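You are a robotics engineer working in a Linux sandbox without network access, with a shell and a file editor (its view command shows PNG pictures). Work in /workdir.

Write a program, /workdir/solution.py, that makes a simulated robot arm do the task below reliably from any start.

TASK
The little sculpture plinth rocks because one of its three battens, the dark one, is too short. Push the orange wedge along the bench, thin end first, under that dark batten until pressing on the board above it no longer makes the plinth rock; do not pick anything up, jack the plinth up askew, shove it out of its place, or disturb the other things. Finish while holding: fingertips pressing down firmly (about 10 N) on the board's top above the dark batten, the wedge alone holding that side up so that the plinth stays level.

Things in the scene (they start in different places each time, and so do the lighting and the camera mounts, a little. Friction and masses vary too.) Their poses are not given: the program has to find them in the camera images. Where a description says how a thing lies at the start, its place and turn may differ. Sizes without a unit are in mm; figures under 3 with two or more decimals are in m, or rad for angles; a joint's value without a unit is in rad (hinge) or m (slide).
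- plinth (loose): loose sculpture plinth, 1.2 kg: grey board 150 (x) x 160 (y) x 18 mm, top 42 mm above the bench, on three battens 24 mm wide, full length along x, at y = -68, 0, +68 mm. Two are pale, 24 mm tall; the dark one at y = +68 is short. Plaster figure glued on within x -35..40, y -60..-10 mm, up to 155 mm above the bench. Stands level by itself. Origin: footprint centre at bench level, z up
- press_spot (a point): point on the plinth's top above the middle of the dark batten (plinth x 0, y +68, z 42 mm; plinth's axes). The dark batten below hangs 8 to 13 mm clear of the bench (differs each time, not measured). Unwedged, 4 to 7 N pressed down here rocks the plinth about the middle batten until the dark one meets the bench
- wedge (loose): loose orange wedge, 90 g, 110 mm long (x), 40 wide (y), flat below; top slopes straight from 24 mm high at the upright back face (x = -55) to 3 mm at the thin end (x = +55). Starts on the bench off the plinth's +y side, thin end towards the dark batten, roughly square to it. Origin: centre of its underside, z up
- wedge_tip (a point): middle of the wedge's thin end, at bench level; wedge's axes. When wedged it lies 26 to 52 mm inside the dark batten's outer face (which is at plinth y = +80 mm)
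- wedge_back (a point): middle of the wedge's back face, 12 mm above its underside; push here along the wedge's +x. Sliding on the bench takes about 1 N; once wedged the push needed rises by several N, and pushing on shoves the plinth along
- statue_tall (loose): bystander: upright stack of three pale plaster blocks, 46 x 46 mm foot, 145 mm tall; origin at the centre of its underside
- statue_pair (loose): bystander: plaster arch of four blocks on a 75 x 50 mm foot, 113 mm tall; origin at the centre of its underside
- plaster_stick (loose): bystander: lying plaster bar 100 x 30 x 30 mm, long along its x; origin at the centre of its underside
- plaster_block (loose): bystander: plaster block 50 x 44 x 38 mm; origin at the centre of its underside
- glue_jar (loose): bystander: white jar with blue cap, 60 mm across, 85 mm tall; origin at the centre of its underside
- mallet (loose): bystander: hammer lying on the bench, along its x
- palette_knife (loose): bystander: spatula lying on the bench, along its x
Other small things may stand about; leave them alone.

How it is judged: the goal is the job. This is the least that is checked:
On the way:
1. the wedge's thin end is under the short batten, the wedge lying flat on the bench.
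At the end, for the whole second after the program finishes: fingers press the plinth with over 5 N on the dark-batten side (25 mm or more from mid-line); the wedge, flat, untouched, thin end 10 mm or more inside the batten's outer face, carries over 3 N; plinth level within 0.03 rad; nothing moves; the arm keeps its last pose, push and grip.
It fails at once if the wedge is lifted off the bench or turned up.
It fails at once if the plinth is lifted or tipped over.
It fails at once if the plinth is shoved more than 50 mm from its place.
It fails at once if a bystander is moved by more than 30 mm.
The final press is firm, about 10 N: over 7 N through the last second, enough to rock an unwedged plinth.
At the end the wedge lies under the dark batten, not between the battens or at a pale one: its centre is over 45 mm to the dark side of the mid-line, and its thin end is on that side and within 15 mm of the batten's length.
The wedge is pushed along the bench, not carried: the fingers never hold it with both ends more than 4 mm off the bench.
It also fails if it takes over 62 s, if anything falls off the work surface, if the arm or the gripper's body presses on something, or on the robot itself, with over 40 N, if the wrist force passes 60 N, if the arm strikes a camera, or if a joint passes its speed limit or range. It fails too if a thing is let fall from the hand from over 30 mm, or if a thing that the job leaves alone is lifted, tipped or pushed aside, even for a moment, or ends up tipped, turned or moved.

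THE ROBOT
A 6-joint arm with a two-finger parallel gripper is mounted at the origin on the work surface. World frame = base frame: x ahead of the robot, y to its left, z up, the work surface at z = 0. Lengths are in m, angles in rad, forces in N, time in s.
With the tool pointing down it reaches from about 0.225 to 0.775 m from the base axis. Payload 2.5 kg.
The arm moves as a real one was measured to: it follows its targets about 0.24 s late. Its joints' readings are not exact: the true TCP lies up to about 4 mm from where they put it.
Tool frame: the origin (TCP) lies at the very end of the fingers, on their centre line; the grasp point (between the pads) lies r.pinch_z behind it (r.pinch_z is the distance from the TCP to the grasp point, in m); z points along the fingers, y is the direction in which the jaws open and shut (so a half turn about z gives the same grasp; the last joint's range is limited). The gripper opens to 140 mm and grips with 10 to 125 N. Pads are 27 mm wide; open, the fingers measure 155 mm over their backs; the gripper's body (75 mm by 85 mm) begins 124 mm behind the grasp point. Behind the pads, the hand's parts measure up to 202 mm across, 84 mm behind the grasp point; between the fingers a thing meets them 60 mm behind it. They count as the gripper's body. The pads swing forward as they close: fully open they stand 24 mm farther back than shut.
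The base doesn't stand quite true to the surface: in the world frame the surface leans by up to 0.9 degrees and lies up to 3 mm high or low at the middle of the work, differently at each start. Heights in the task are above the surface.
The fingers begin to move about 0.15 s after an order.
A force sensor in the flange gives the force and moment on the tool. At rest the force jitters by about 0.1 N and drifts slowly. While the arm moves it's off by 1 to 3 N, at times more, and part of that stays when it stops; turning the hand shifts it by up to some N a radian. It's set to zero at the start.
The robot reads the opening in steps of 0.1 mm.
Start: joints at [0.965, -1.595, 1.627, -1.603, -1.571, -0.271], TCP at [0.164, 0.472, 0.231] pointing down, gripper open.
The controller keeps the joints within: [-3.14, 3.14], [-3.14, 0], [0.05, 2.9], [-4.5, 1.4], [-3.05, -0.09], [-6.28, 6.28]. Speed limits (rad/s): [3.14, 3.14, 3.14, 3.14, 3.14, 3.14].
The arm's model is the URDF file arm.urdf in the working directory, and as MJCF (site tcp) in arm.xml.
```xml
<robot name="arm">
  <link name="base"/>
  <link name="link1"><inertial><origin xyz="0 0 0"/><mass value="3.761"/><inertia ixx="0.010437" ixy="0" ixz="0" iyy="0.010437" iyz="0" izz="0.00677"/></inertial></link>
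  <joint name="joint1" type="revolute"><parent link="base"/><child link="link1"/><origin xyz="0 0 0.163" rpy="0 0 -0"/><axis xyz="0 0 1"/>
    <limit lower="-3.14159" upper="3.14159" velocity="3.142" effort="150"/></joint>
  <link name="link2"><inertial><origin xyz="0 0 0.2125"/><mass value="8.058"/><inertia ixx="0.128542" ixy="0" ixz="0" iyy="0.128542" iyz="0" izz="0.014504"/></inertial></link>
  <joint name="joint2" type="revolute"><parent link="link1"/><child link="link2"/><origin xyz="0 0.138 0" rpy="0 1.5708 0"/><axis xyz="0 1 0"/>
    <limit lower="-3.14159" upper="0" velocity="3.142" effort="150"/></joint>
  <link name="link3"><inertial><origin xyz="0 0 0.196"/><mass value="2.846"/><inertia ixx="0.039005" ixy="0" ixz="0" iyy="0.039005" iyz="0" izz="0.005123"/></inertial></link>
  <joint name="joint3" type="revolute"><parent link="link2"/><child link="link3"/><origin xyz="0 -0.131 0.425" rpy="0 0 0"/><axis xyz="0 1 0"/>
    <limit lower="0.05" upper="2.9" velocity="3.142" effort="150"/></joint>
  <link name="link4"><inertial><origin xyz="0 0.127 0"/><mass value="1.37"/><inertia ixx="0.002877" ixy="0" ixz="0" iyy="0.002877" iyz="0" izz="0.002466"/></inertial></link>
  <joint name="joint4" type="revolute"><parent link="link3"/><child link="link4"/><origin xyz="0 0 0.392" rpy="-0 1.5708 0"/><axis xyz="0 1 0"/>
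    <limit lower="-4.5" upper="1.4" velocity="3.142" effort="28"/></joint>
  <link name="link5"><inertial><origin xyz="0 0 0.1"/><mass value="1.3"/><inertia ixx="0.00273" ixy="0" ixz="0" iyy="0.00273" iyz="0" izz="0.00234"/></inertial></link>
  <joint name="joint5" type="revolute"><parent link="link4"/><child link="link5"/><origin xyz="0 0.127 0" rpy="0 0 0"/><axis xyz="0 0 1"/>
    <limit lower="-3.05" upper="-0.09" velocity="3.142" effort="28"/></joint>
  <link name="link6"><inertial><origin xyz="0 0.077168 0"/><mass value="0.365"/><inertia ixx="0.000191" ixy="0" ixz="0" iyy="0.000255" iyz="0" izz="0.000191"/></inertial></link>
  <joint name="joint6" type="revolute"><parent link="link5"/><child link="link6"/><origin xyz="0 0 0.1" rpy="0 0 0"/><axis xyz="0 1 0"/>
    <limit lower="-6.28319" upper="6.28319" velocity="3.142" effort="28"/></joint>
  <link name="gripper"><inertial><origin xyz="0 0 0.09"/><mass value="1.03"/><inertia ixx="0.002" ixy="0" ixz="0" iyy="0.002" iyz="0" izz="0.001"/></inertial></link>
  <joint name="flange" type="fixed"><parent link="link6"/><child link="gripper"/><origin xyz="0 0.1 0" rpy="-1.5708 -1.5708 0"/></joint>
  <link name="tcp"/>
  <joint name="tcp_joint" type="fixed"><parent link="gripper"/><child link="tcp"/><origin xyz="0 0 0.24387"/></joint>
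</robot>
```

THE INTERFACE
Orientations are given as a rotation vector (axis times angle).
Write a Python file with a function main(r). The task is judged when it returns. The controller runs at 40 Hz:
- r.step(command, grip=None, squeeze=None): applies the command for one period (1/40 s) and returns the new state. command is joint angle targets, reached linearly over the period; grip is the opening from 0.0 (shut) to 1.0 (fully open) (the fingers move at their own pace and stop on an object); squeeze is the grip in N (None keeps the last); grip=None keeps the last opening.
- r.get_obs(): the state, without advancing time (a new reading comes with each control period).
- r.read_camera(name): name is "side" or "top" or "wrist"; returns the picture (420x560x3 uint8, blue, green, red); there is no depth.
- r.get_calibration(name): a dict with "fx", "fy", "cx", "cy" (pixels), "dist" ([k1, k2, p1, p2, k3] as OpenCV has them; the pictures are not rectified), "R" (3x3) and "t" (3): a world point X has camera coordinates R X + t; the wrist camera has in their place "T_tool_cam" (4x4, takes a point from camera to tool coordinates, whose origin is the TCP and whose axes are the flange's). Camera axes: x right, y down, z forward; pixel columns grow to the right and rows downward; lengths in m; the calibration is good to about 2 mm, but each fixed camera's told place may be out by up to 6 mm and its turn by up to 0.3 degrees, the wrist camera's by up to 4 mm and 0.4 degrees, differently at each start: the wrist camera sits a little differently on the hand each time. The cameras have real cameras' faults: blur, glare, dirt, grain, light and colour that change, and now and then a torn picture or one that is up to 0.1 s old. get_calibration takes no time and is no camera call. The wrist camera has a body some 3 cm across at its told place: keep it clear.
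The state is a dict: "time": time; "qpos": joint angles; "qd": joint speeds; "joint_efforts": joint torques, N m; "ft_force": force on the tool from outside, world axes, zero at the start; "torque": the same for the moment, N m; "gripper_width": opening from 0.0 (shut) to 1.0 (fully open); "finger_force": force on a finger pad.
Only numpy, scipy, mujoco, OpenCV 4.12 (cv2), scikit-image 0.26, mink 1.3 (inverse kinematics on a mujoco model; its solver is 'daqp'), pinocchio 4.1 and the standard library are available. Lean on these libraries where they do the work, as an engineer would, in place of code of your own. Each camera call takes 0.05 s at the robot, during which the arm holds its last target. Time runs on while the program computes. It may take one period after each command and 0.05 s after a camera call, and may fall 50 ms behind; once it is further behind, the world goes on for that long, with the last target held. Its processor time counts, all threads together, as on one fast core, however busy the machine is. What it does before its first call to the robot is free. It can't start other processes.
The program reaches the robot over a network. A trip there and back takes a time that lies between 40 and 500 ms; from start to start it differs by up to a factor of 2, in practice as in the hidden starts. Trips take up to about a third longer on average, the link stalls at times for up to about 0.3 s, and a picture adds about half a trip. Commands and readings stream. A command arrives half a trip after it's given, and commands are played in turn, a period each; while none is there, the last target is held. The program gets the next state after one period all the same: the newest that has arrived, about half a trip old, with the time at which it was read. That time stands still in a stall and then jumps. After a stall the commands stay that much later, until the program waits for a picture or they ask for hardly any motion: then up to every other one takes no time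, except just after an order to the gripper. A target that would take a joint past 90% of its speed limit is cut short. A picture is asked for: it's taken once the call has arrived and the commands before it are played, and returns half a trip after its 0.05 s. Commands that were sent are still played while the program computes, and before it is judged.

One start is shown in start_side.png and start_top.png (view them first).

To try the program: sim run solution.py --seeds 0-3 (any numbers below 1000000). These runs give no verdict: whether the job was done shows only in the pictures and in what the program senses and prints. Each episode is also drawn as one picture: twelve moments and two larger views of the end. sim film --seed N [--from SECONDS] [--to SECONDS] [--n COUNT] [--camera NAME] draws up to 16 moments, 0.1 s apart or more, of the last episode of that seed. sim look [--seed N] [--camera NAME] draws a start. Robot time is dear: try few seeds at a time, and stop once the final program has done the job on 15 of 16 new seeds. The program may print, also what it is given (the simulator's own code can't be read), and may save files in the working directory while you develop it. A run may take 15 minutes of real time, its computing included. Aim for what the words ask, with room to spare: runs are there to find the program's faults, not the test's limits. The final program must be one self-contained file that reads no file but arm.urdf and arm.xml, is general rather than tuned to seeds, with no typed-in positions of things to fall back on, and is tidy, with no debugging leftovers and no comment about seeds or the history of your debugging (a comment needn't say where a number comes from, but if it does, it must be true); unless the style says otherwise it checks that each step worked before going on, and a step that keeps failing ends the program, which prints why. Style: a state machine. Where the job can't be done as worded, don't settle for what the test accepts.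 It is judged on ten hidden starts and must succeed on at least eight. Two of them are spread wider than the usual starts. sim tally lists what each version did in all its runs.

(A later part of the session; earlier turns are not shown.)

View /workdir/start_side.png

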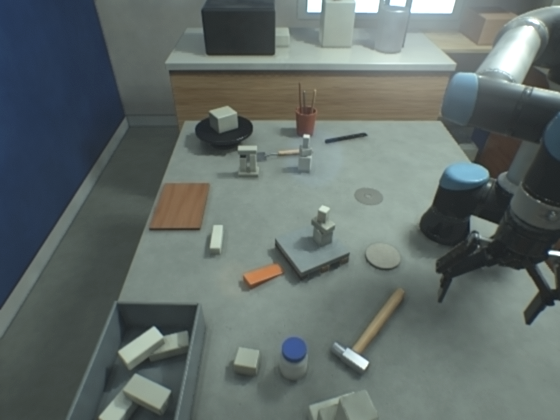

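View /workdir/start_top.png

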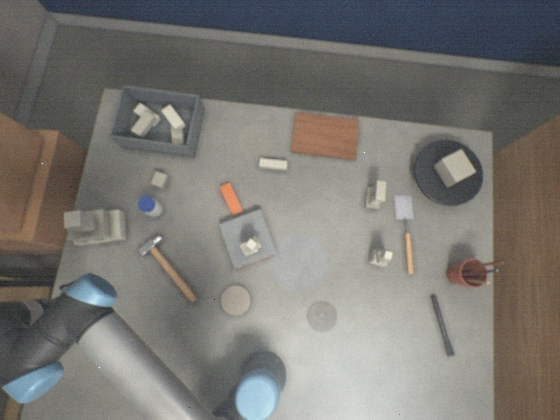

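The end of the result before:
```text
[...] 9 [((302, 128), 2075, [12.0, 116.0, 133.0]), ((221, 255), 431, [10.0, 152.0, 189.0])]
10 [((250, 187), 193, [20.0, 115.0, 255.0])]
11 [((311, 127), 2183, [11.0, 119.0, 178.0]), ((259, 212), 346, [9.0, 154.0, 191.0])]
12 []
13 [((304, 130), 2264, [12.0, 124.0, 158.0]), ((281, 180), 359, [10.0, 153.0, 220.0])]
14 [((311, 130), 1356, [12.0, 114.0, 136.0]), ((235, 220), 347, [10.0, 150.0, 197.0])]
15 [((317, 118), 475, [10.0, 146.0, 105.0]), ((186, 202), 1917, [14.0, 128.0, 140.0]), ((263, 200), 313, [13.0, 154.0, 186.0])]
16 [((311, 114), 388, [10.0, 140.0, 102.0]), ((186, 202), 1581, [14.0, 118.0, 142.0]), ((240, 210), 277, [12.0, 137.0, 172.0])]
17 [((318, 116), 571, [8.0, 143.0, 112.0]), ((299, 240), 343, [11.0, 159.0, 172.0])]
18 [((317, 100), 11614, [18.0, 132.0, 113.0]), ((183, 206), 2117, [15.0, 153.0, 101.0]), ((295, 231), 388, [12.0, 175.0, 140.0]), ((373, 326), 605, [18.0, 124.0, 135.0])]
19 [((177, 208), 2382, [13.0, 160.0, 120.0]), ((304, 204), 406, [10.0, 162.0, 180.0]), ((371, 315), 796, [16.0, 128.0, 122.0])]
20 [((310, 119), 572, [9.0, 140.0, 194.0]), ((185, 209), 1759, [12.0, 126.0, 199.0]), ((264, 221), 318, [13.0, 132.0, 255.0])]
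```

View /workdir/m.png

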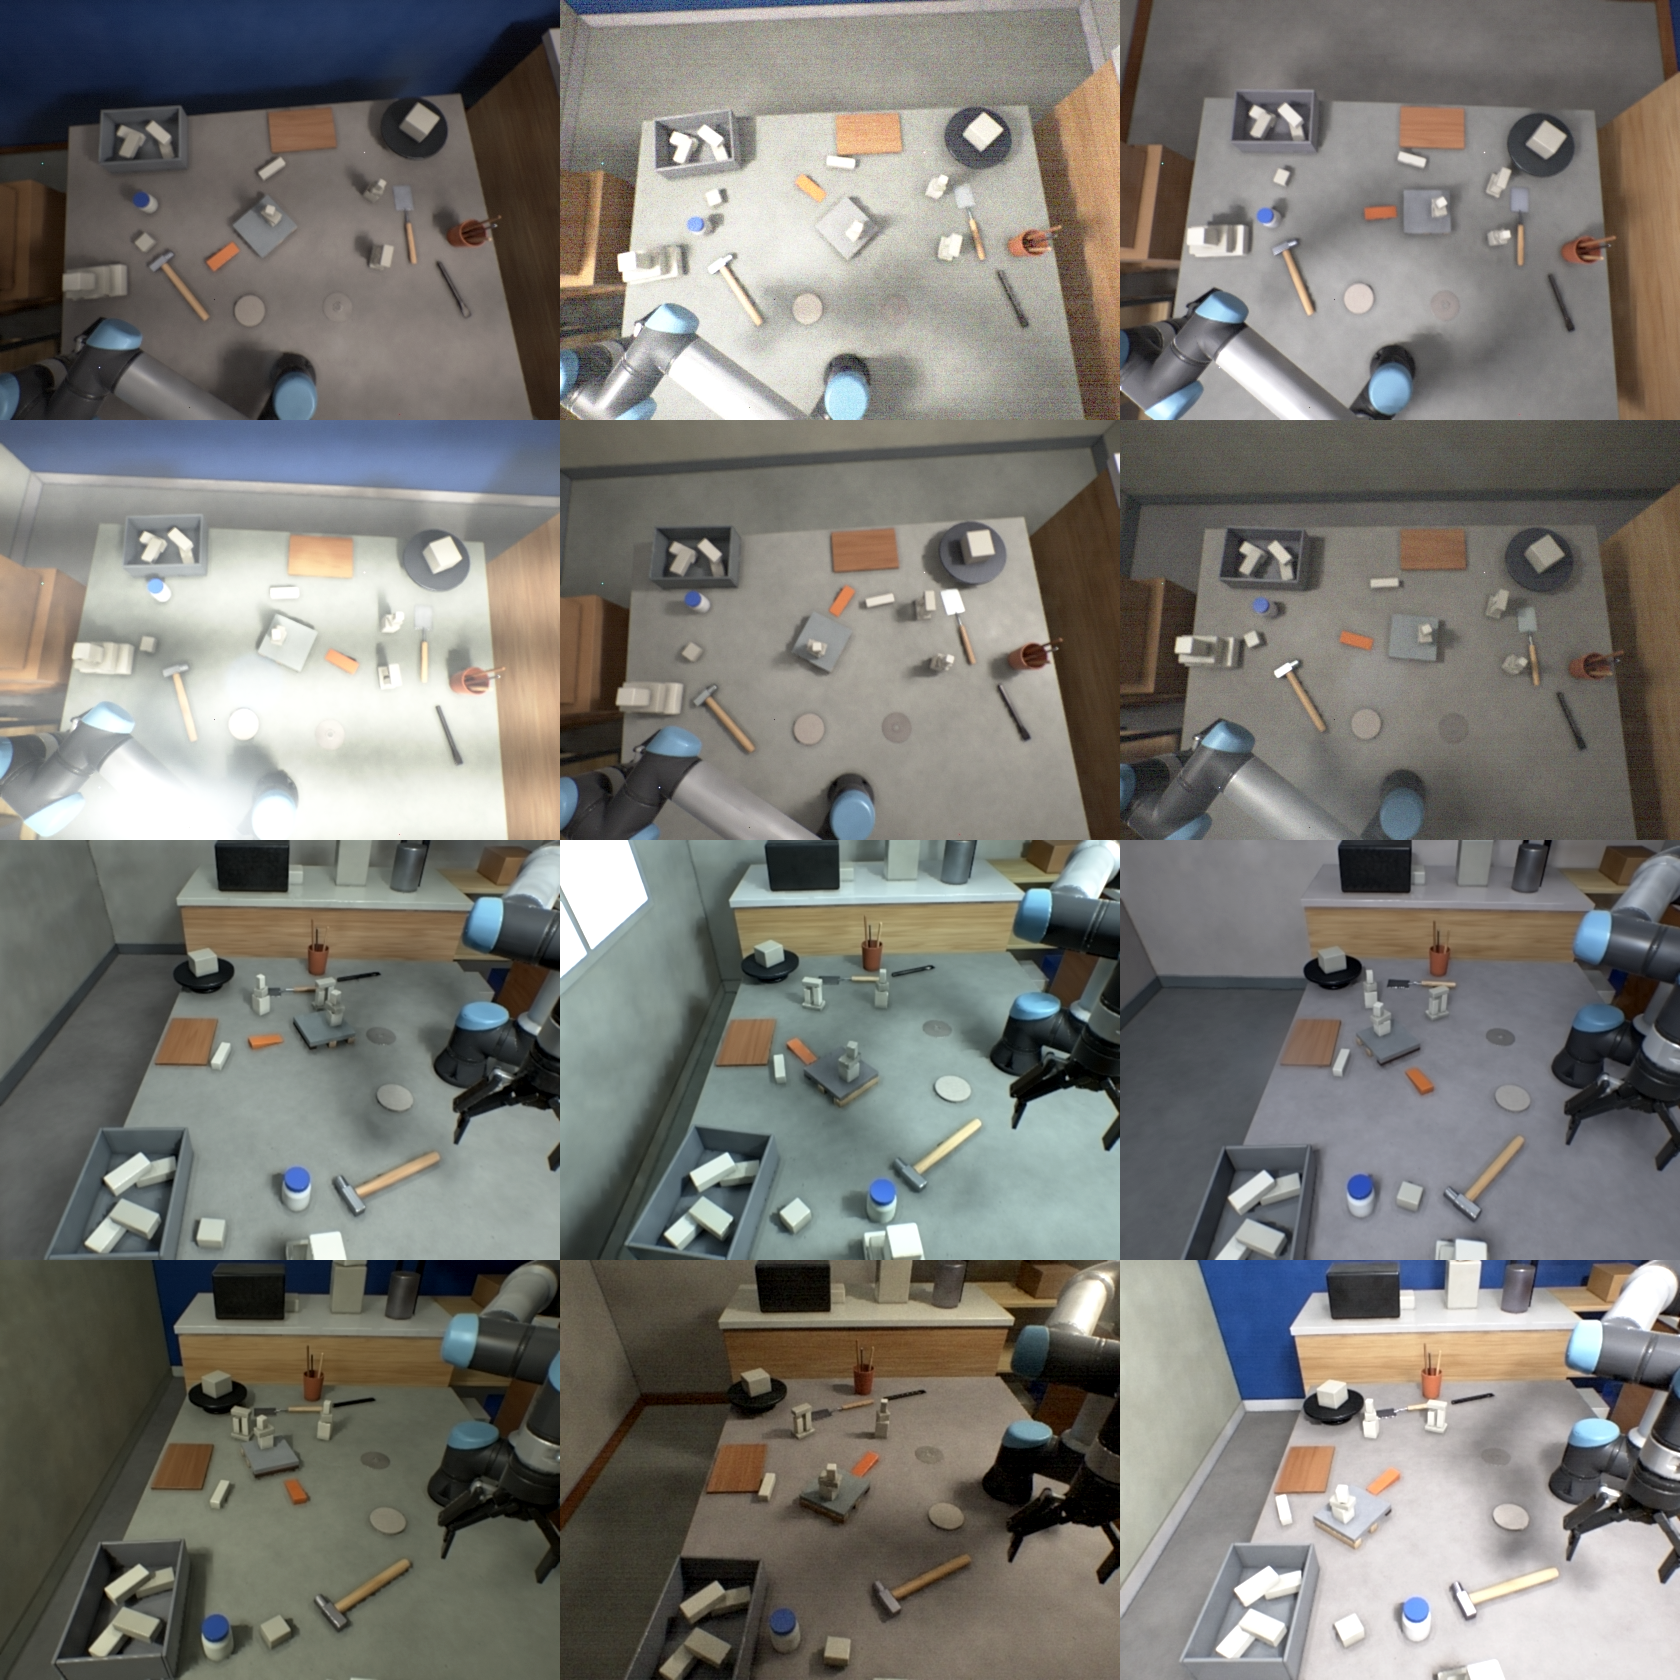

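```bash
cd /workdir; cat > base.py <<'E'
import os
from collections import namedtuple

import cv2
import mink
import mujoco
import numpy as np
from scipy.ndimage import map_coordinates
from scipy.optimize import least_squares
from scipy.spatial.transform import Rotation

cv2.setNumThreads(1)
DT = 1 / 40
WEDGE_LENGTH, WEDGE_WIDTH, WEDGE_BACK, WEDGE_THIN = 0.110, 0.040, 0.024, 0.003
BOARD_DEPTH, BOARD_WIDTH, BOARD_TOP = 0.160, 0.150, 0.042

def rot2(a):
    return np.array([[np.cos(a), -np.sin(a)], [np.sin(a), np.cos(a)]])
def wrap(a):
    return (a + np.pi) % (2 * np.pi) - np.pi
def to_world(pose, xy):
    return pose[:2] + np.asarray(xy) @ rot2(pose[2]).T
def relative(frame, pose):
    return np.r_[(pose[:2] - frame[:2]) @ rot2(frame[2]), wrap(pose[2] - frame[2])]

class View:
    def __init__(self, image, calib, rotation, translation):
        self.image = image.astype(np.float32)
        self.matrix = np.array([[calib["fx"], 0, calib["cx"]], [0, calib["fy"], calib["cy"]], [0, 0, 1]])
        self.dist = np.asarray(calib["dist"], float)
        self.rvec = cv2.Rodrigues(np.asarray(rotation, float))[0]
        self.tvec = np.asarray(translation, float)
        blue, green, red = cv2.split(self.image)
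        self.orange = (red - 0.6 * blue - 0.4 * green) / (red + 30)
    def project(self, points):
        pts = np.asarray(points, float)
        return cv2.projectPoints(pts.reshape(-1, 3), self.rvec, self.tvec, self.matrix, self.dist)[0].reshape(pts.shape[:-1] + (2,))
    def plan(self, channel, pose, z, half, cell):
        """resample on a horizontal square grid"""
        n = 2 * int(round(half / cell)) + 1
        coarse = 25
        # cv2.resize puts the samples at cell centres
        ticks = ((np.arange(coarse + 2) - 0.5) * n / coarse - n / 2) * cell
        grid = np.stack(np.meshgrid(ticks, ticks), -1)
        px = self.project(np.dstack([to_world(pose, grid), np.full(grid.shape[:2], z)])).astype(np.float32)
        idx = ((np.arange(n) + 0.5) * coarse / n + 0.5).astype(np.float32)
        px = cv2.remap(px, *np.meshgrid(idx, idx), cv2.INTER_LINEAR)
        return cv2.remap(channel, px, None, cv2.INTER_LINEAR, borderMode=cv2.BORDER_REPLICATE)

def spot_wedge(views):
    cell, half = 0.005, 0.45
    centre = np.array([0.5, 0.0, 0.0])
    plans = [v.plan(v.orange, centre, 0.010, half, cell) for v in views]
    plan = np.average(plans, axis=0, weights=[2, 1][:len(plans)]).astype(np.float32)
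    ticks = np.arange(-16, 17) * cell
    grid = np.stack(np.meshgrid(ticks, ticks), -1)
    best = (-np.inf, None)
    for yaw in np.arange(0, np.pi, np.pi / 30):
        along, across = np.abs(grid @ rot2(yaw)).transpose(2, 0, 1)
        out = np.maximum(along - WEDGE_LENGTH / 2, across - WEDGE_WIDTH / 2)
        inside, ring = out < 0, (out > 0.005) & (out < 0.02)
        mean = lambda m: cv2.filter2D(plan, -1, (m / m.sum()).astype(np.float32))
        score = mean(inside) - mean(ring)
        _, peak, _, at = cv2.minMaxLoc(score)
        if peak > best[0]:
            best = (peak, np.r_[centre[:2] + np.array(at) * cell - half, yaw])
    return best

def spot_board(views, guess, reach, turns, cell):
    half = 0.125 + max(reach)
    plans = [v.plan(np.log(cv2.GaussianBlur(v.image,(0,0),0.7) + 20), guess, BOARD_TOP, half, cell) for v in views]
    mid = plans[0].shape[0] // 2
    a, b = int(round(BOARD_DEPTH / 2 / cell)), int(round(BOARD_WIDTH / 2 / cell))
    rx, ry = (int(v / cell) for v in reach)
    win = lambda m, dx, dy: m[mid + dy - ry:mid + dy + ry + 1, mid + dx - rx:mid + dx + rx + 1]
    best = (-np.inf, None)
    run = int(0.025 / cell) | 1
    for turn in turns:
        score = 0
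        for plan in plans:
            img = cv2.warpAffine(plan, cv2.getRotationMatrix2D((mid, mid), np.degrees(turn), 1), plan.shape[1::-1], borderMode=cv2.BORDER_REPLICATE)
            gx = cv2.blur(cv2.Sobel(img, -1, 1, 0, scale=1/8), (1, run))
            gy = cv2.blur(cv2.Sobel(img, -1, 0, 1, scale=1/8), (run, 1))
            ex = cv2.blur(np.sqrt(np.sqrt((gx*gx) @ np.ones(3,np.float32))), (1, 2 * b - run+2))
            ey = cv2.blur(np.sqrt(np.sqrt((gy*gy) @ np.ones(3,np.float32))), (2 * a - run+2, 1))
            sides = np.array([win(ex, -a, 0), win(ex, a, 0), win(ey, 0, -b), win(ey, 0, b)])
            score = score + np.exp(np.log(sides+1e-4).mean(0))
        _, peak, _, at = cv2.minMaxLoc(score)
        if peak > best[0]:
            frame = guess + [0, 0, turn]
            best = (peak, np.r_[to_world(frame, (np.array(at) - [rx, ry]) * cell), frame[2]])
    return best

def survey(views):
    s, wedge = spot_wedge(views)
    res = []
    for flip in (0, np.pi):
        w = wedge + [0, 0, flip]
        res.append(spot_board(views, np.r_[to_world(w, [0.185, 0]), w[2]], (0.06, 0.07), np.radians(np.arange(-28, 29, 2)), 0.0025) + (w,))
    res.sort(key=lambda t: -t[0])
    print('survey', s, res[0][0], res[1][0], relative(res[0][1], res[0][2]))
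    return res[0][2], res[0][1]

def tool_rotation(yaw, lean=0.0):
    return Rotation.from_euler("ZYX", [yaw, -lean, np.pi]).as_matrix()

class Arm:
    def __init__(self, r):
        self.model = mujoco.MjModel.from_xml_path("arm.xml")
        self.config = mink.Configuration(self.model)
        self.data = mujoco.MjData(self.model)
        self.task = mink.FrameTask("tcp", "site", position_cost=1.0, orientation_cost=0.5)
        self.r = r
        self.obs = r.get_obs()
        self.q = np.array(self.obs["qpos"])
        self.config.update(self.q)
        p, R = self.fk(self.q)
        self.pose = np.r_[p, np.arctan2(R[1, 0], R[0, 0]), 0.0]
        self.grip = None
        self.log=[]
    def fk(self, q):
        self.data.qpos[:] = q
        mujoco.mj_kinematics(self.model, self.data)
        return self.data.site_xpos[0].copy(), self.data.site_xmat[0].reshape(3, 3).copy()
    def step(self, pose=None):
        if pose is not None:
            self.pose = np.array(pose)
            self.task.set_target(mink.SE3.from_rotation_and_translation(mink.SO3.from_matrix(tool_rotation(*pose[3:])), self.pose[:3]))
            for _ in range(2):
                self.config.integrate_inplace(mink.solve_ik(self.config, [self.task], 1.0, "daqp", damping=1e-6), 1.0)
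            self.q = self.config.q
        self.obs = self.r.step(self.q, grip=self.grip)
        o=self.obs
        self.log.append(np.r_[o['time'],self.pose,self.fk(o['qpos'])[0],o['ft_force'],o['torque'],o['gripper_width']])
    def move(self, goal, speed=0.3):
        start = self.pose
        delta = np.array(goal) - start
        n = int(max(np.linalg.norm(delta[:3]) / speed, abs(delta[3]) / 1.1, 0.4) / DT)
        for s in np.arange(1, n + 1) / n:
            self.step(start + delta * s**3 * (10 - 15 * s + 6 * s * s))
    def settle(self):
        for _ in range(100):
            self.step()
            if np.abs(self.obs["qpos"] - self.q).max() < 0.001 and np.abs(self.obs["qd"]).max() < 0.005:
                return
        print('unsettled', self.obs["qpos"] - self.q)
    def look(self, name):
        c = self.r.get_calibration(name)
        im = self.r.read_camera(name)
        if name != "wrist":
            return View(im, c, c["R"], c["t"])
        p, R = self.fk(self.obs["qpos"])
        T = np.asarray(c["T_tool_cam"])
        Rc, pc = R @ T[:3, :3], p + R @ T[:3, 3]
        return View(im, c, Rc.T, -Rc.T @ pc)
E
cat > t1.py <<'E'
import pickle,time
from base import *
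d=pickle.load(open('data/probe.pkl','rb'))
V=[View(d[n][1],d[n][0],d[n][0]['R'],d[n][0]['t']) for n in ('top','side')]
t=time.process_time();print(survey(V),time.process_time()-t)
print(tool_rotation(0,0.1))
E
python3 t1.py
cat base.py > collect.py; cat >> collect.py <<'E'
import pickle,glob
def main(r):
    np.set_printoptions(precision=4,suppress=True)
    a=Arm(r); V=[a.look('top'),a.look('side')]
    w,b=survey(V); print(w,b,a.pose)
    yaw=a.pose[3]+wrap(w[2]-a.pose[3])
    a.move(np.r_[w[:2],0.21,yaw,0]); a.settle(); V.append(a.look('wrist')); print(a.obs['time'],a.obs['qpos'],a.obs['ft_force'])
    a.grip=0.1
    for i in range(20): a.step()
    a.move(np.r_[to_world(w,[-0.08,0]),0.07,yaw,0.1],0.15); a.settle(); V.append(a.look('wrist')); print(a.obs['time'],a.obs['ft_force'])
    pickle.dump(([v.__dict__ for v in V],w,b,np.array(a.log)),open('data/c%02d.pkl'%len(glob.glob('data/c*.pkl')),'wb'))
E
```

```text
survey 0.3211778402328491 0.5129005908966064 0.2953244745731354 [-0.19954935  0.01709505  0.06981317]
(array([ 0.6       , -0.12      ,  3.56047167]), array([ 0.4066381, -0.1721858,  3.4906585])) 0.16558108299999996
[[ 9.95004165e-01 -1.22260674e-17  9.98334166e-02]
 [ 0.00000000e+00 -1.00000000e+00 -1.22464680e-16]
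 [ 9.98334166e-02  1.21852867e-16 -9.95004165e-01]]
```

```bash
cd /workdir; time sim run collect.py --seeds 6-11; cat > t2.py <<'E'
import pickle,glob,sys
from base import *
def load(f):
    vs,w,b,log=pickle.load(open(f,'rb')); V=[]
    for d in vs:
        v=View.__new__(View); v.__dict__.update(d); V.append(v)
    return V,w,b,log
def draw(v,pts,im,col,s=1):
    cv2.polylines(im,[np.round(((v.project(pts)+.5)*s-.5)*16).astype(np.int32)],True,col,1,cv2.LINE_AA,4)
if __name__=='__main__':
  rows=[]
  for f in sorted(glob.glob('data/c*.pkl')):
    V,w,b,log=load(f); row=[]
    for v in V[2:]:
        im=v.image.astype('uint8')
        draw(v,np.c_[to_world(b,[[-.08,-.075],[.08,-.075],[.08,.075],[-.08,.075]]),[.042]*4],im,(0,255,0))
        row.append(im[:300,80:480])
    rows.append(np.hstack(row))
  cv2.imwrite('m.png',np.vstack([np.hstack(rows[i:i+2]) for i in range(0,len(rows),2)]))
E
python3 t2.py
```

View /workdir/m.png

```text
seed 6: ran (7.84 s, 0.12 s of it while the program computed)
  peaks (forces smoothed over 0.04 s; joint_speed as a share of its limit): {'wrist_N': 0.98, 'joint_speed': 0.37}
  printed:
    survey 0.3511013984680176 0.5330880880355835 0.21153682470321655 [-0.1849  0.0315 -0.0349]
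    [0.515  0.085  4.8171] [ 0.5096 -0.1025  4.852 ] [0.1643 0.4722 0.2312 1.236  0.    ]
    3.7833 [-0.0958 -1.5382  1.6248 -1.6574 -1.5708  1.3694] [-1.9507 -7.9086 -0.1406]
    6.2583 [-1.5245 -7.8874  0.8323]
seed 7: ran (7.1 s, 0.12 s of it while the program computed)
  peaks (forces smoothed over 0.04 s; joint_speed as a share of its limit): {'wrist_N': 2.02, 'joint_speed': 0.58}
  printed:
    survey 0.3425716161727905 0.5649340748786926 0.18818552792072296 [-0.1965 -0.0118  0.1047]
    [0.5   0.005 1.885] [0.4476 0.1947 1.7802] [0.1643 0.4722 0.2312 1.236  0.    ]
    3.175 [-0.261  -1.5917  1.6786 -1.6577 -1.5708 -2.1458] [-0.951   1.3442 -0.0315]
    5.55 [-1.1839  1.1324  0.3074]
seed 8: ran (7.49 s, 0.11 s of it while the program computed)
  peaks (forces smoothed over 0.04 s; joint_speed as a share of its limit): {'wrist_N': 1.15, 'joint_speed': 0.38}
  printed:
    survey 0.3377673029899597 0.6114003658294678 0.3202418088912964 [-0.175  0.02   0.   ]
    [0.41   0.195  5.3407] [0.4967 0.0417 5.3407] [0.1643 0.4722 0.2312 1.236  0.    ]
    3.3583 [ 0.1445 -1.7055  1.7828 -1.6481 -1.5708  1.0864] [ 1.3694  9.9315 -0.0691]
    5.8917 [ 1.1694  9.6752 -0.3983]
seed 9: ran (7.4 s, 0.12 s of it while the program computed)
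  peaks (forces smoothed over 0.04 s; joint_speed as a share of its limit): {'wrist_N': 0.99, 'joint_speed': 0.89}
  printed:
    survey 0.29336413741111755 0.44453516602516174 0.23428115248680115 [-0.1965  0.0132  0.1047]
    [0.65   0.105  3.9794] [ 0.4952 -0.0167  3.8746] [0.1643 0.4722 0.2312 1.236  0.    ]
    3.55 [-0.0447 -1.2035  1.2182 -1.5855 -1.5708 -4.0237] [-5.1172  2.456  -0.5376]
    5.8833 [-5.1419  2.5395 -0.1557]
seed 10: ran (7.83 s, 0.11 s of it while the program computed)
  peaks (forces smoothed over 0.04 s; joint_speed as a share of its limit): {'wrist_N': 1.35, 'joint_speed': 0.36}
  printed:
    survey 0.3832501769065857 0.5331618785858154 0.24777144193649292 [-0.1595 -0.0004  0.0698]
    [0.52   0.06   4.8171] [ 0.526  -0.0994  4.7473] [0.1643 0.4722 0.2312 1.236  0.    ]
    3.6333 [-0.1438 -1.5345  1.621  -1.6572 -1.5708  1.3216] [ 4.0337  0.3475 -0.11  ]
    6.2667 [ 4.0547 -0.2814 -0.0458]
seed 11: ran (7.96 s, 0.12 s of it while the program computed)
  peaks (forces smoothed over 0.04 s; joint_speed as a share of its limit): {'wrist_N': 1.01, 'joint_speed': 0.52}
  printed:
    survey 0.2682116627693176 0.5200296640396118 0.3030465543270111 [-0.1974 -0.026  -0.0349]
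    [ 0.45   -0.205   1.1519] [ 0.4998 -0.0122  1.1868] [0.1643 0.4723 0.2312 1.236  0.    ]
    3.7 [-0.7016 -1.6055  1.692  -1.6573 -1.5708 -1.8535] [-0.3993  0.1515  0.2441]
    6.3417 [-0.2742 -0.4802  0.0024]
seed 6 drawn, picture: /workdir/pics/film_7_6.png
seed 7 drawn, picture: /workdir/pics/film_7_7.png
seed 8 drawn, picture: /workdir/pics/film_7_8.png
seed 9 drawn, picture: /workdir/pics/film_7_9.png
seed 10 drawn, picture: /workdir/pics/film_7_10.png
seed 11 drawn, picture: /workdir/pics/film_7_11.png
6 run

real	0m20.357s
user	0m0.032s
sys	0m0.000s
```

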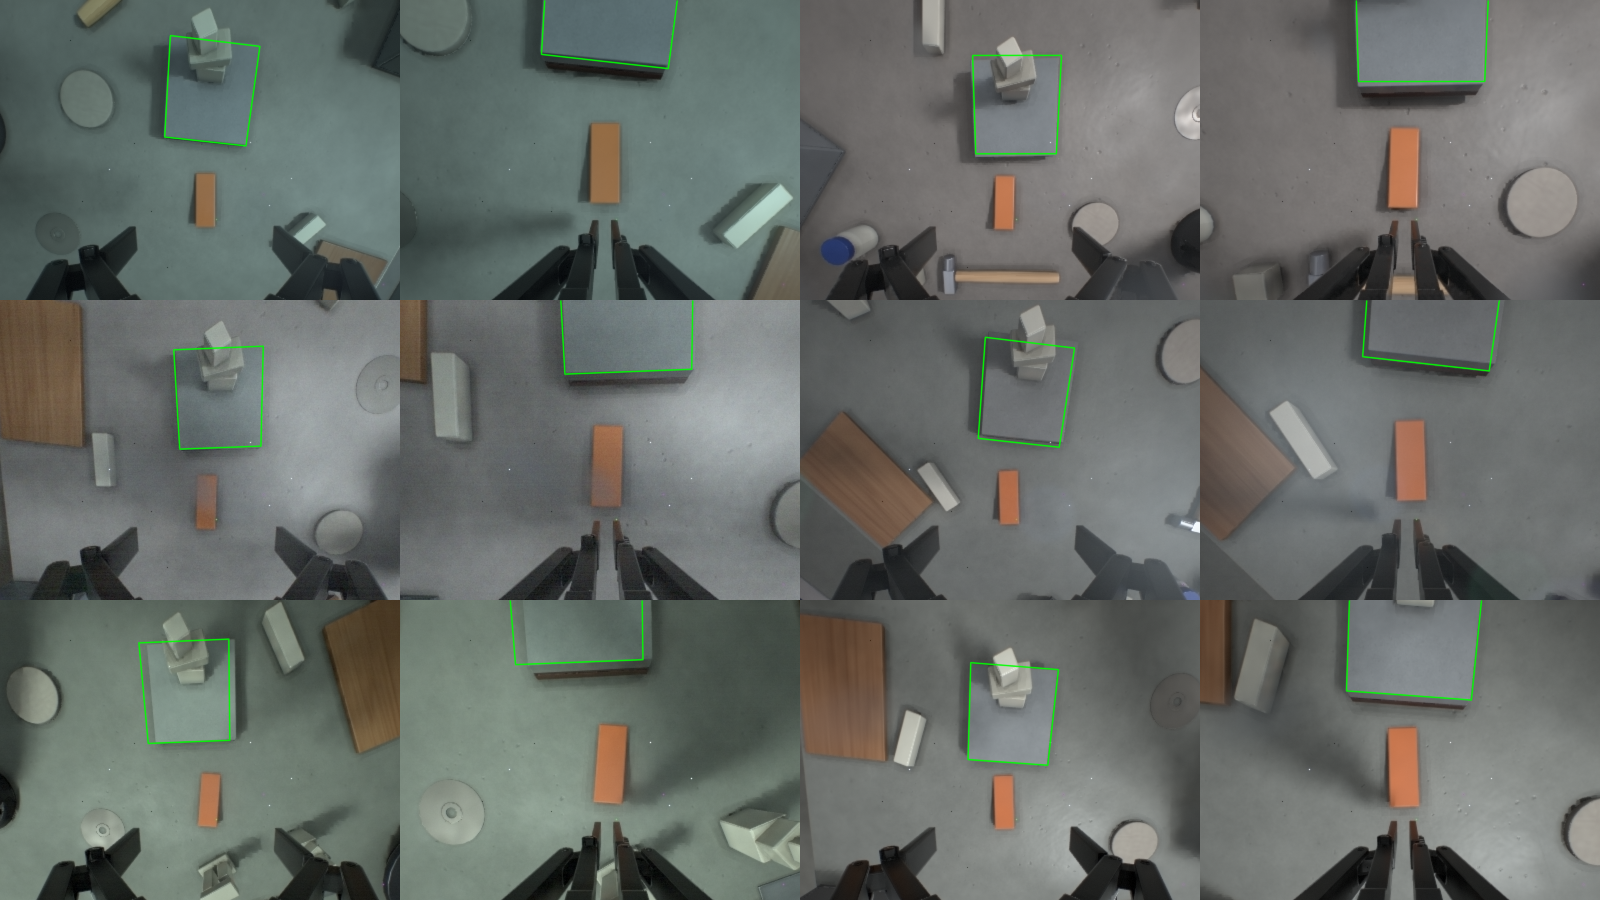

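```bash
cd /workdir; cat > solution.py <<'E'
"""Slide the orange wedge under the plinth's short batten, then press on the board above it.

Planar poses are (x, y, yaw). The wedge's x axis points to its thin end; the board's x axis
points the way the wedge goes in, so the dark batten's outer face is at board x = -0.08.
Tool poses are (x, y, z, yaw, lean); a positive lean puts the fingertips ahead of the hand.
"""
from collections import namedtuple

import cv2
import mink
import mujoco
import numpy as np
from scipy.optimize import least_squares
from scipy.spatial.transform import Rotation

cv2.setNumThreads(1)

DT = 1 / 40

# Geometry from the task description (m).
WEDGE_LENGTH, WEDGE_WIDTH, WEDGE_THICK, WEDGE_THIN = 0.110, 0.040, 0.024, 0.003
BOARD_LENGTH, BOARD_WIDTH, BOARD_TOP = 0.160, 0.150, 0.042
PRESS_SPOT = (-0.068, 0.0)
PAD_WIDTH = 0.027
CORNERS = np.array([[-0.5, -0.5], [0.5, -0.5], [0.5, 0.5], [-0.5, 0.5]])
WEDGE_FACE = np.c_[CORNERS * [WEDGE_LENGTH, WEDGE_WIDTH], [WEDGE_THICK, WEDGE_THIN, WEDGE_THIN, WEDGE_THICK]]
BOARD_FACE = np.c_[CORNERS * [BOARD_LENGTH, BOARD_WIDTH], [BOARD_TOP] * 4]

Scene = namedtuple("Scene", "wedge board bench")  # two planar poses and the bench's height


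class StepFailed(Exception):
    """A step did not have the effect it should have had."""


# ---------------------------------------------------------------- planar geometry

def rot2(angle):
    return np.array([[np.cos(angle), -np.sin(angle)], [np.sin(angle), np.cos(angle)]])


def wrap(angle):
    return (angle + np.pi) % (2 * np.pi) - np.pi


def to_world(frame, xy):
    return frame[:2] + np.asarray(xy) @ rot2(frame[2]).T


def to_local(frame, xy):
    return (np.asarray(xy) - frame[:2]) @ rot2(frame[2])


def place(face, pose, bench):
    """World corners of a face of a thing that stands on the bench at `pose`."""
    return np.c_[to_world(pose, face[:, :2]), face[:, 2] + bench]


def tip_on_batten(scene):
    """The thin end's depth inside the batten's outer face, its sideways offset, and its skew."""
    x, y = to_local(scene.board, to_world(scene.wedge, [WEDGE_LENGTH / 2, 0]))
    return x + BOARD_LENGTH / 2, y, wrap(scene.wedge[2] - scene.board[2])


# ---------------------------------------------------------------- vision

class View:
    """A picture with the pose of the camera that took it (camera point = rotation X + translation)."""

    def __init__(self, image, calibration, rotation, translation):
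        c = calibration
        self.matrix = np.array([[c["fx"], 0, c["cx"]], [0, c["fy"], c["cy"]], [0, 0, 1]])
        self.dist = np.asarray(c["dist"], float)
        self.rvec = cv2.Rodrigues(np.asarray(rotation, float))[0]
        self.tvec = np.asarray(translation, float)
        smooth = cv2.GaussianBlur(image.astype(np.float32), (0, 0), 0.7)
        blue, green, red = cv2.split(smooth)
        self.orange = red - 0.6 * blue - 0.4 * green
        self.orange_share = self.orange / (red + 30)
        self.tone = np.log(smooth + 20)

    def project(self, points):
        pixels = cv2.projectPoints(points.reshape(-1, 3), self.rvec, self.tvec, self.matrix, self.dist)[0]
        return pixels.reshape(points.shape[:-1] + (2,))

    def plan(self, channel, frame, height, half, cell):
        """Bird's-eye picture of a level square around `frame`: columns along its x, rows along its y."""
        knots, size = 25, 2 * round(half / cell) + 1
        ticks = np.linspace(-1, 1, knots) * (size // 2) * cell
        ground = to_world(frame, np.dstack(np.meshgrid(ticks, ticks)))
        pixels = self.project(np.dstack([ground, np.full((knots, knots), height)])).astype(np.float32)
        index = np.linspace(0, knots - 1, size, dtype=np.float32)
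        pixels = sample(pixels, np.dstack(np.meshgrid(index, index)))
        return sample(channel, pixels)


def sample(channel, pixels):
    return cv2.remap(channel, pixels.astype(np.float32), None, cv2.INTER_LINEAR, borderMode=cv2.BORDER_REPLICATE)


def search_wedge(views, frame, half, cell, turns):
    """Best match around `frame` to an orange wedge-sized rectangle on a plain ground: (score, pose)."""
    plan = np.mean([v.plan(v.orange_share, frame, WEDGE_THICK / 2, half, cell) for v in views], axis=0)
    ticks = np.arange(-round(0.08 / cell), round(0.08 / cell) + 1) * cell
    grid = np.dstack(np.meshgrid(ticks, ticks))
    matches = []
    for turn in turns:
        outside = (np.abs(grid @ rot2(turn)) - [WEDGE_LENGTH / 2, WEDGE_WIDTH / 2]).max(axis=2)
        core, ring = outside < 0, (outside > cell) & (outside < 0.02)
        response = cv2.filter2D(plan, -1, core / core.sum() - ring / ring.sum())
        _, score, _, at = cv2.minMaxLoc(response)
        centre = to_world(frame, (np.array(at) - len(plan) // 2) * cell)
        matches.append((score, np.r_[centre, frame[2] + turn]))
    return max(matches, key=lambda match: match[0])


def search_board(views, frame, reach, cell, turns):
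    """Best match within `reach` of `frame` to the four straight edges of the board's top: (score, pose)."""
    plans = [v.plan(v.tone, frame, BOARD_TOP, 0.1 + 1.3 * reach, cell) for v in views]
    mid, span, run = len(plans[0]) // 2, round(reach / cell), round(0.025 / cell) | 1
    a, b = round(BOARD_LENGTH / 2 / cell), round(BOARD_WIDTH / 2 / cell)

    def edge_strength(plan, dx, dy, length):
        """Contrast over short runs, averaged along a side; the root favours edges that are unbroken."""
        step = cv2.blur(cv2.Sobel(plan, -1, dx, dy), (run, 1) if dy else (1, run))
        contrast = np.sqrt(np.sqrt(cv2.transform(step * step, np.ones((1, 3)))))
        return cv2.blur(contrast, (length, 1) if dy else (1, length))

    def window(strength, x, y):
        return strength[mid + y - span:mid + y + span + 1, mid + x - span:mid + x + span + 1]

    matches = []
    for turn in turns:
        spin = cv2.getRotationMatrix2D((mid, mid), np.degrees(turn), 1)
        response = 0
        for plan in plans:
            plan = cv2.warpAffine(plan, spin, plan.shape[:2], borderMode=cv2.BORDER_REPLICATE)
            ends = edge_strength(plan, 1, 0, 2 * b - run + 2)
            sides = edge_strength(plan, 0, 1, 2 * a - run + 2)
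            product = window(ends, -a, 0) * window(ends, a, 0) * window(sides, 0, -b) * window(sides, 0, b)
            response = response + np.abs(product) ** 0.25
        _, score, _, at = cv2.minMaxLoc(response)
        turned = frame + [0, 0, turn]
        matches.append((score, np.r_[to_world(turned, (np.array(at) - span) * cell), turned[2]]))
    return max(matches, key=lambda match: match[0])


def side_normals(quad):
    """Outward unit normals of a quadrilateral's sides; side i runs from corner i to corner i + 1."""
    normals = (np.roll(quad, -1, axis=0) - quad) @ rot2(np.pi / 2)
    normals /= np.linalg.norm(normals, axis=1, keepdims=True)
    return normals * np.sign(normals[0] @ (quad[0] - quad.mean(axis=0)))


def trace_edges(view, corners, strength, reach, visible):
    """Sub-pixel edge points within `reach` pixels of a face's outline: (side indices, pixels)."""
    normals = side_normals(view.project(corners))
    offsets = np.arange(-reach, reach + 0.01, 0.25)
    limit = np.array(view.orange.shape[::-1]) - 6
    sides, points = [], []
    for side in range(4):
        start, along = corners[side], corners[(side + 1) % 4] - corners[side]
        count = round(np.linalg.norm(along) / 0.014)
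        for shares in np.linspace(0.1, 0.9, 7 * count).reshape(count, 7):
            run = start + shares[:, None] * along
            pixels = view.project(run)
            if not visible(run) or (pixels < 6).any() or (pixels > limit).any():
                continue
            strip = pixels[:, None] + offsets[:, None] * normals[side]
            profile = strength(view, strip - 0.7 * normals[side], strip + 0.7 * normals[side])
            peak = profile.argmax()
            if 0 < peak < len(offsets) - 1 and profile[peak] > 0:
                weights = np.maximum(profile - 0.7 * profile[peak], 0) * (np.abs(offsets - offsets[peak]) <= 1.5)
                sides.append(side)
                points.append(pixels.mean(axis=0) + np.average(offsets, weights=weights) * normals[side])
    return np.array(sides, int), np.reshape(points, (-1, 2))


def orange_step(view, inner, outer):
    return (sample(view.orange, inner) - sample(view.orange, outer)).mean(axis=0) - 4


def tone_step(view, inner, outer):
    return np.linalg.norm((sample(view.tone, inner) - sample(view.tone, outer)).mean(axis=0), axis=1) - 0.015


def fit_scene(views, guess, bench_doubt):
    """Refine both poses and the bench's height on the outlines seen in wrist pictures."""
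    state = np.r_[guess.wedge, guess.board, guess.bench, 0.0]  # last: the wedge's colour bleed in pixels
    prior, doubt = state.copy(), np.array([0.02, 0.02, 0.2, 0.005, 0.005, 0.05, bench_doubt, 0.5])

    def faces(s):
        return place(WEDGE_FACE, s[:3], s[6]), place(BOARD_FACE, s[3:6], s[6])

    def clear_of_board(run):
        return to_local(state[3:6], run[:, :2])[:, 0].max() < -BOARD_LENGTH / 2 - 0.005

    def misses(s, traces):
        """Pixel distances of the traced points from the outlines, for the wedge and for the board."""
        result = [[], []]
        for view, pair in zip(views, traces):
            for thing, (corners, (sides, points)) in enumerate(zip(faces(s), pair)):
                quad = view.project(corners)
                distance = ((points - quad[sides]) * side_normals(quad)[sides]).sum(axis=1)
                result[thing].extend(distance - (s[7] if thing == 0 else 0))
        return result

    for reach in (4, 3, 2):
        wedge, board = faces(state)
        traces = [(trace_edges(v, wedge, orange_step, reach + 2, clear_of_board),
                   trace_edges(v, board, tone_step, reach, lambda run: True)) for v in views]
        state = least_squares(lambda s: np.concatenate(misses(s, traces) + [0.4 * (s - prior) / doubt]),
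                              state, loss="soft_l1", f_scale=0.4, x_scale=doubt, ftol=1e-3, max_nfev=12).x
    on_wedge, on_board = (int((np.abs(m) < 1).sum()) for m in misses(state, traces))
    print('   fit', on_wedge, on_board, state[6:], [len(m) for m in misses(state, traces)])  #DBG
    if on_wedge < 8 * len(views) or on_board < 8 * len(views):
        raise StepFailed(f"the outlines do not fit ({on_wedge} points on the wedge, {on_board} on the board)")
    return Scene(state[:3], state[3:6], state[6])
E
cat > t2.py <<'E'
import pickle,glob,time
from solution import *
np.set_printoptions(precision=4,suppress=True)
def load(f):
    vs,w,b,log=pickle.load(open(f,'rb')); V=[]
    for d in vs:
        m=d['matrix']; v=View(d['image'],dict(fx=m[0,0],fy=m[1,1],cx=m[0,2],cy=m[1,2],dist=d['dist']),cv2.Rodrigues(d['rvec'])[0],d['tvec']); v.image=d['image']; V.append(v)
    return V,w,b,log
def draw(v,sc,s=2,crop=(0,240,200,400)):
    im=cv2.resize(v.image.astype('uint8'),None,fx=s,fy=s,interpolation=cv2.INTER_CUBIC)
    for f,p in((WEDGE_FACE,sc.wedge),(BOARD_FACE,sc.board)):
        q=v.project(place(f,p,sc.bench))
        for i in range(4):
            for t in np.linspace(0,1,8): cv2.circle(im,tuple(np.round(((q[i]*t+q[i-1]*(1-t))+.5)*s-.5).astype(int).tolist()),1,(0,255,0),-1)
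    return im[crop[0]*s:crop[1]*s,crop[2]*s:crop[3]*s]
if __name__=='__main__':
  rows=[]
  for f in sorted(glob.glob('data/c*.pkl')):
    V,w,b,log=load(f); t=time.process_time()
    s1,w=search_wedge(V[2:3],w,0.09,0.002,np.radians(np.arange(-12,13,3)))
    s2,b=search_board(V[2:3],b,0.03,0.0015,np.radians(np.arange(-9,10,1.5)))
    t1=time.process_time()-t
    A=fit_scene(V[2:3],Scene(w,b,0),0.005); B=fit_scene(V[3:],A,0.005); t=time.process_time(); C=fit_scene(V[2:],A,0.005)
    print(f,s1,s2,t1,time.process_time()-t)
    for x in (Scene(w,b,0),A,B,C): print('     ',x.wedge,x.board,round(x.bench,4),np.array(tip_on_batten(x)))
    rows.append(np.hstack([draw(v,C) for v in V[2:]]))
  cv2.imwrite('m.png',np.vstack([np.hstack(rows[i:i+2]) for i in range(0,len(rows),2)]))
E
OMP_NUM_THREADS=1 python3 t2.py
```

View /workdir/m.png

```text
   fit 22 39 [0.0006 0.1223] [22, 39]
   fit 22 17 [0.0014 0.108 ] [22, 17]
   fit 44 54 [0.0021 0.0672] [44, 56]
data/c00.pkl 0.4037133753299713 0.8727694153785706 0.025926670999999957 0.060606023000000064
      [0.4994 0.0069 1.885 ] [0.4458 0.1959 1.7802] 0 [-0.0613 -0.0074  0.1047]
      [0.4989 0.0079 1.8816] [0.4458 0.1954 1.7856] 0.0006 [-0.0598 -0.0066  0.0961]
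      [0.4987 0.0087 1.8795] [0.4454 0.1961 1.7899] 0.0014 [-0.0598 -0.0064  0.0896]
      [0.4988 0.0085 1.8802] [0.4457 0.1955 1.7854] 0.0021 [-0.0593 -0.0068  0.0947]
   fit 22 41 [-0.0007  0.0829] [22, 41]
   fit 22 22 [-0.0001  0.1017] [22, 22]
   fit 44 63 [0.0002 0.0734] [44, 63]
data/c01.pkl 0.35038670897483826 0.931957483291626 0.02403727 0.05750177200000006
      [0.4093 0.1994 5.3407] [0.4954 0.0483 5.3669] 0 [-0.0374  0.0222 -0.0262]
      [0.4099 0.1985 5.3209] [0.496  0.0472 5.3591] -0.0007 [-0.0376  0.0204 -0.0382]
      [0.4098 0.1981 5.3165] [0.496  0.0467 5.3587] -0.0001 [-0.0378  0.02   -0.0421]
      [0.4099 0.1982 5.3179] [0.496  0.047  5.3599] 0.0002 [-0.0376  0.0202 -0.042 ]
   fit 22 32 [0.0058 0.0743] [22, 37]
   fit 22 19 [0.0029 0.2635] [22, 19]
   fit 44 49 [0.0038 0.1818] [44, 56]
data/c02.pkl 0.24959953129291534 0.5327273011207581 0.02389026900000002 0.06260769399999999
      [0.5124 0.0908 4.8171] [ 0.5064 -0.1013  4.8258] 0 [-0.0552  0.0272 -0.0087]
      [0.5126 0.085  4.7826] [ 0.5064 -0.1007  4.8353] 0.0058 [-0.0486  0.0261 -0.0528]
      [0.5121 0.0851 4.7864] [ 0.5071 -0.1017  4.8425] 0.0029 [-0.0497  0.0261 -0.0561]
      [0.5122 0.0853 4.7856] [ 0.507  -0.1012  4.8418] 0.0038 [-0.0493  0.0262 -0.0562]
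   fit 22 39 [ 0.0005 -0.0059] [22, 40]
   fit 22 16 [ 0.0007 -0.0108] [22, 16]
   fit 44 53 [-0.0002  0.0399] [44, 56]
data/c03.pkl 0.39410820603370667 0.8041345477104187 0.023019298999999993 0.058670811999999906
      [0.6415 0.1046 3.9794] [ 0.4855 -0.0194  3.8746] 0 [-0.0642  0.0181  0.1047]
      [0.6388 0.1034 4.0042] [ 0.4855 -0.0185  3.8766] 0.0005 [-0.0609  0.0194  0.1276]
      [0.6393 0.1046 4.0053] [ 0.4857 -0.0176  3.8768] 0.0007 [-0.0613  0.0193  0.1285]
      [0.6391 0.1043 4.005 ] [ 0.4855 -0.0183  3.8787] -0.0002 [-0.0616  0.0195  0.1263]
   fit 22 40 [-0.0058  0.1256] [22, 41]
   fit 22 18 [-0.0064  0.2045] [22, 18]
   fit 44 57 [-0.0046  0.0795] [44, 59]
data/c04.pkl 0.3855568468570709 0.9529905915260315 0.023134509000000136 0.05851121300000006
      [ 0.4581 -0.2064  1.1519] [ 0.5109 -0.0167  1.1868] 0 [-0.0607 -0.024  -0.0349]
      [ 0.4584 -0.2062  1.079 ] [ 0.5113 -0.0157  1.1987] -0.0058 [-0.062  -0.0266 -0.1197]
      [ 0.4588 -0.2051  1.0787] [ 0.5118 -0.0139  1.199 ] -0.0064 [-0.0629 -0.0267 -0.1203]
      [ 0.4586 -0.2055  1.0787] [ 0.5115 -0.0153  1.1969] -0.0046 [-0.0617 -0.0267 -0.1182]
   fit 22 38 [-0.0023  0.1642] [22, 41]
   fit 22 24 [-0.002  0.206] [22, 24]
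   fit 44 61 [-0.0014  0.1518] [44, 64]
data/c05.pkl 0.40536224842071533 0.9094067215919495 0.02308869899999988 0.0626041639999999
      [0.5236 0.0644 4.8171] [ 0.5274 -0.0979  4.7473] 0 [-0.0275  0.0056  0.0698]
      [0.5229 0.0624 4.8455] [ 0.5273 -0.0993  4.7441] -0.0023 [-0.027   0.0063  0.1014]
      [0.5222 0.0616 4.8459] [ 0.5266 -0.1     4.7429] -0.002 [-0.027   0.0062  0.103 ]
      [0.5224 0.0618 4.8459] [ 0.5269 -0.0995  4.7458] -0.0014 [-0.0267  0.0063  0.1002]
```

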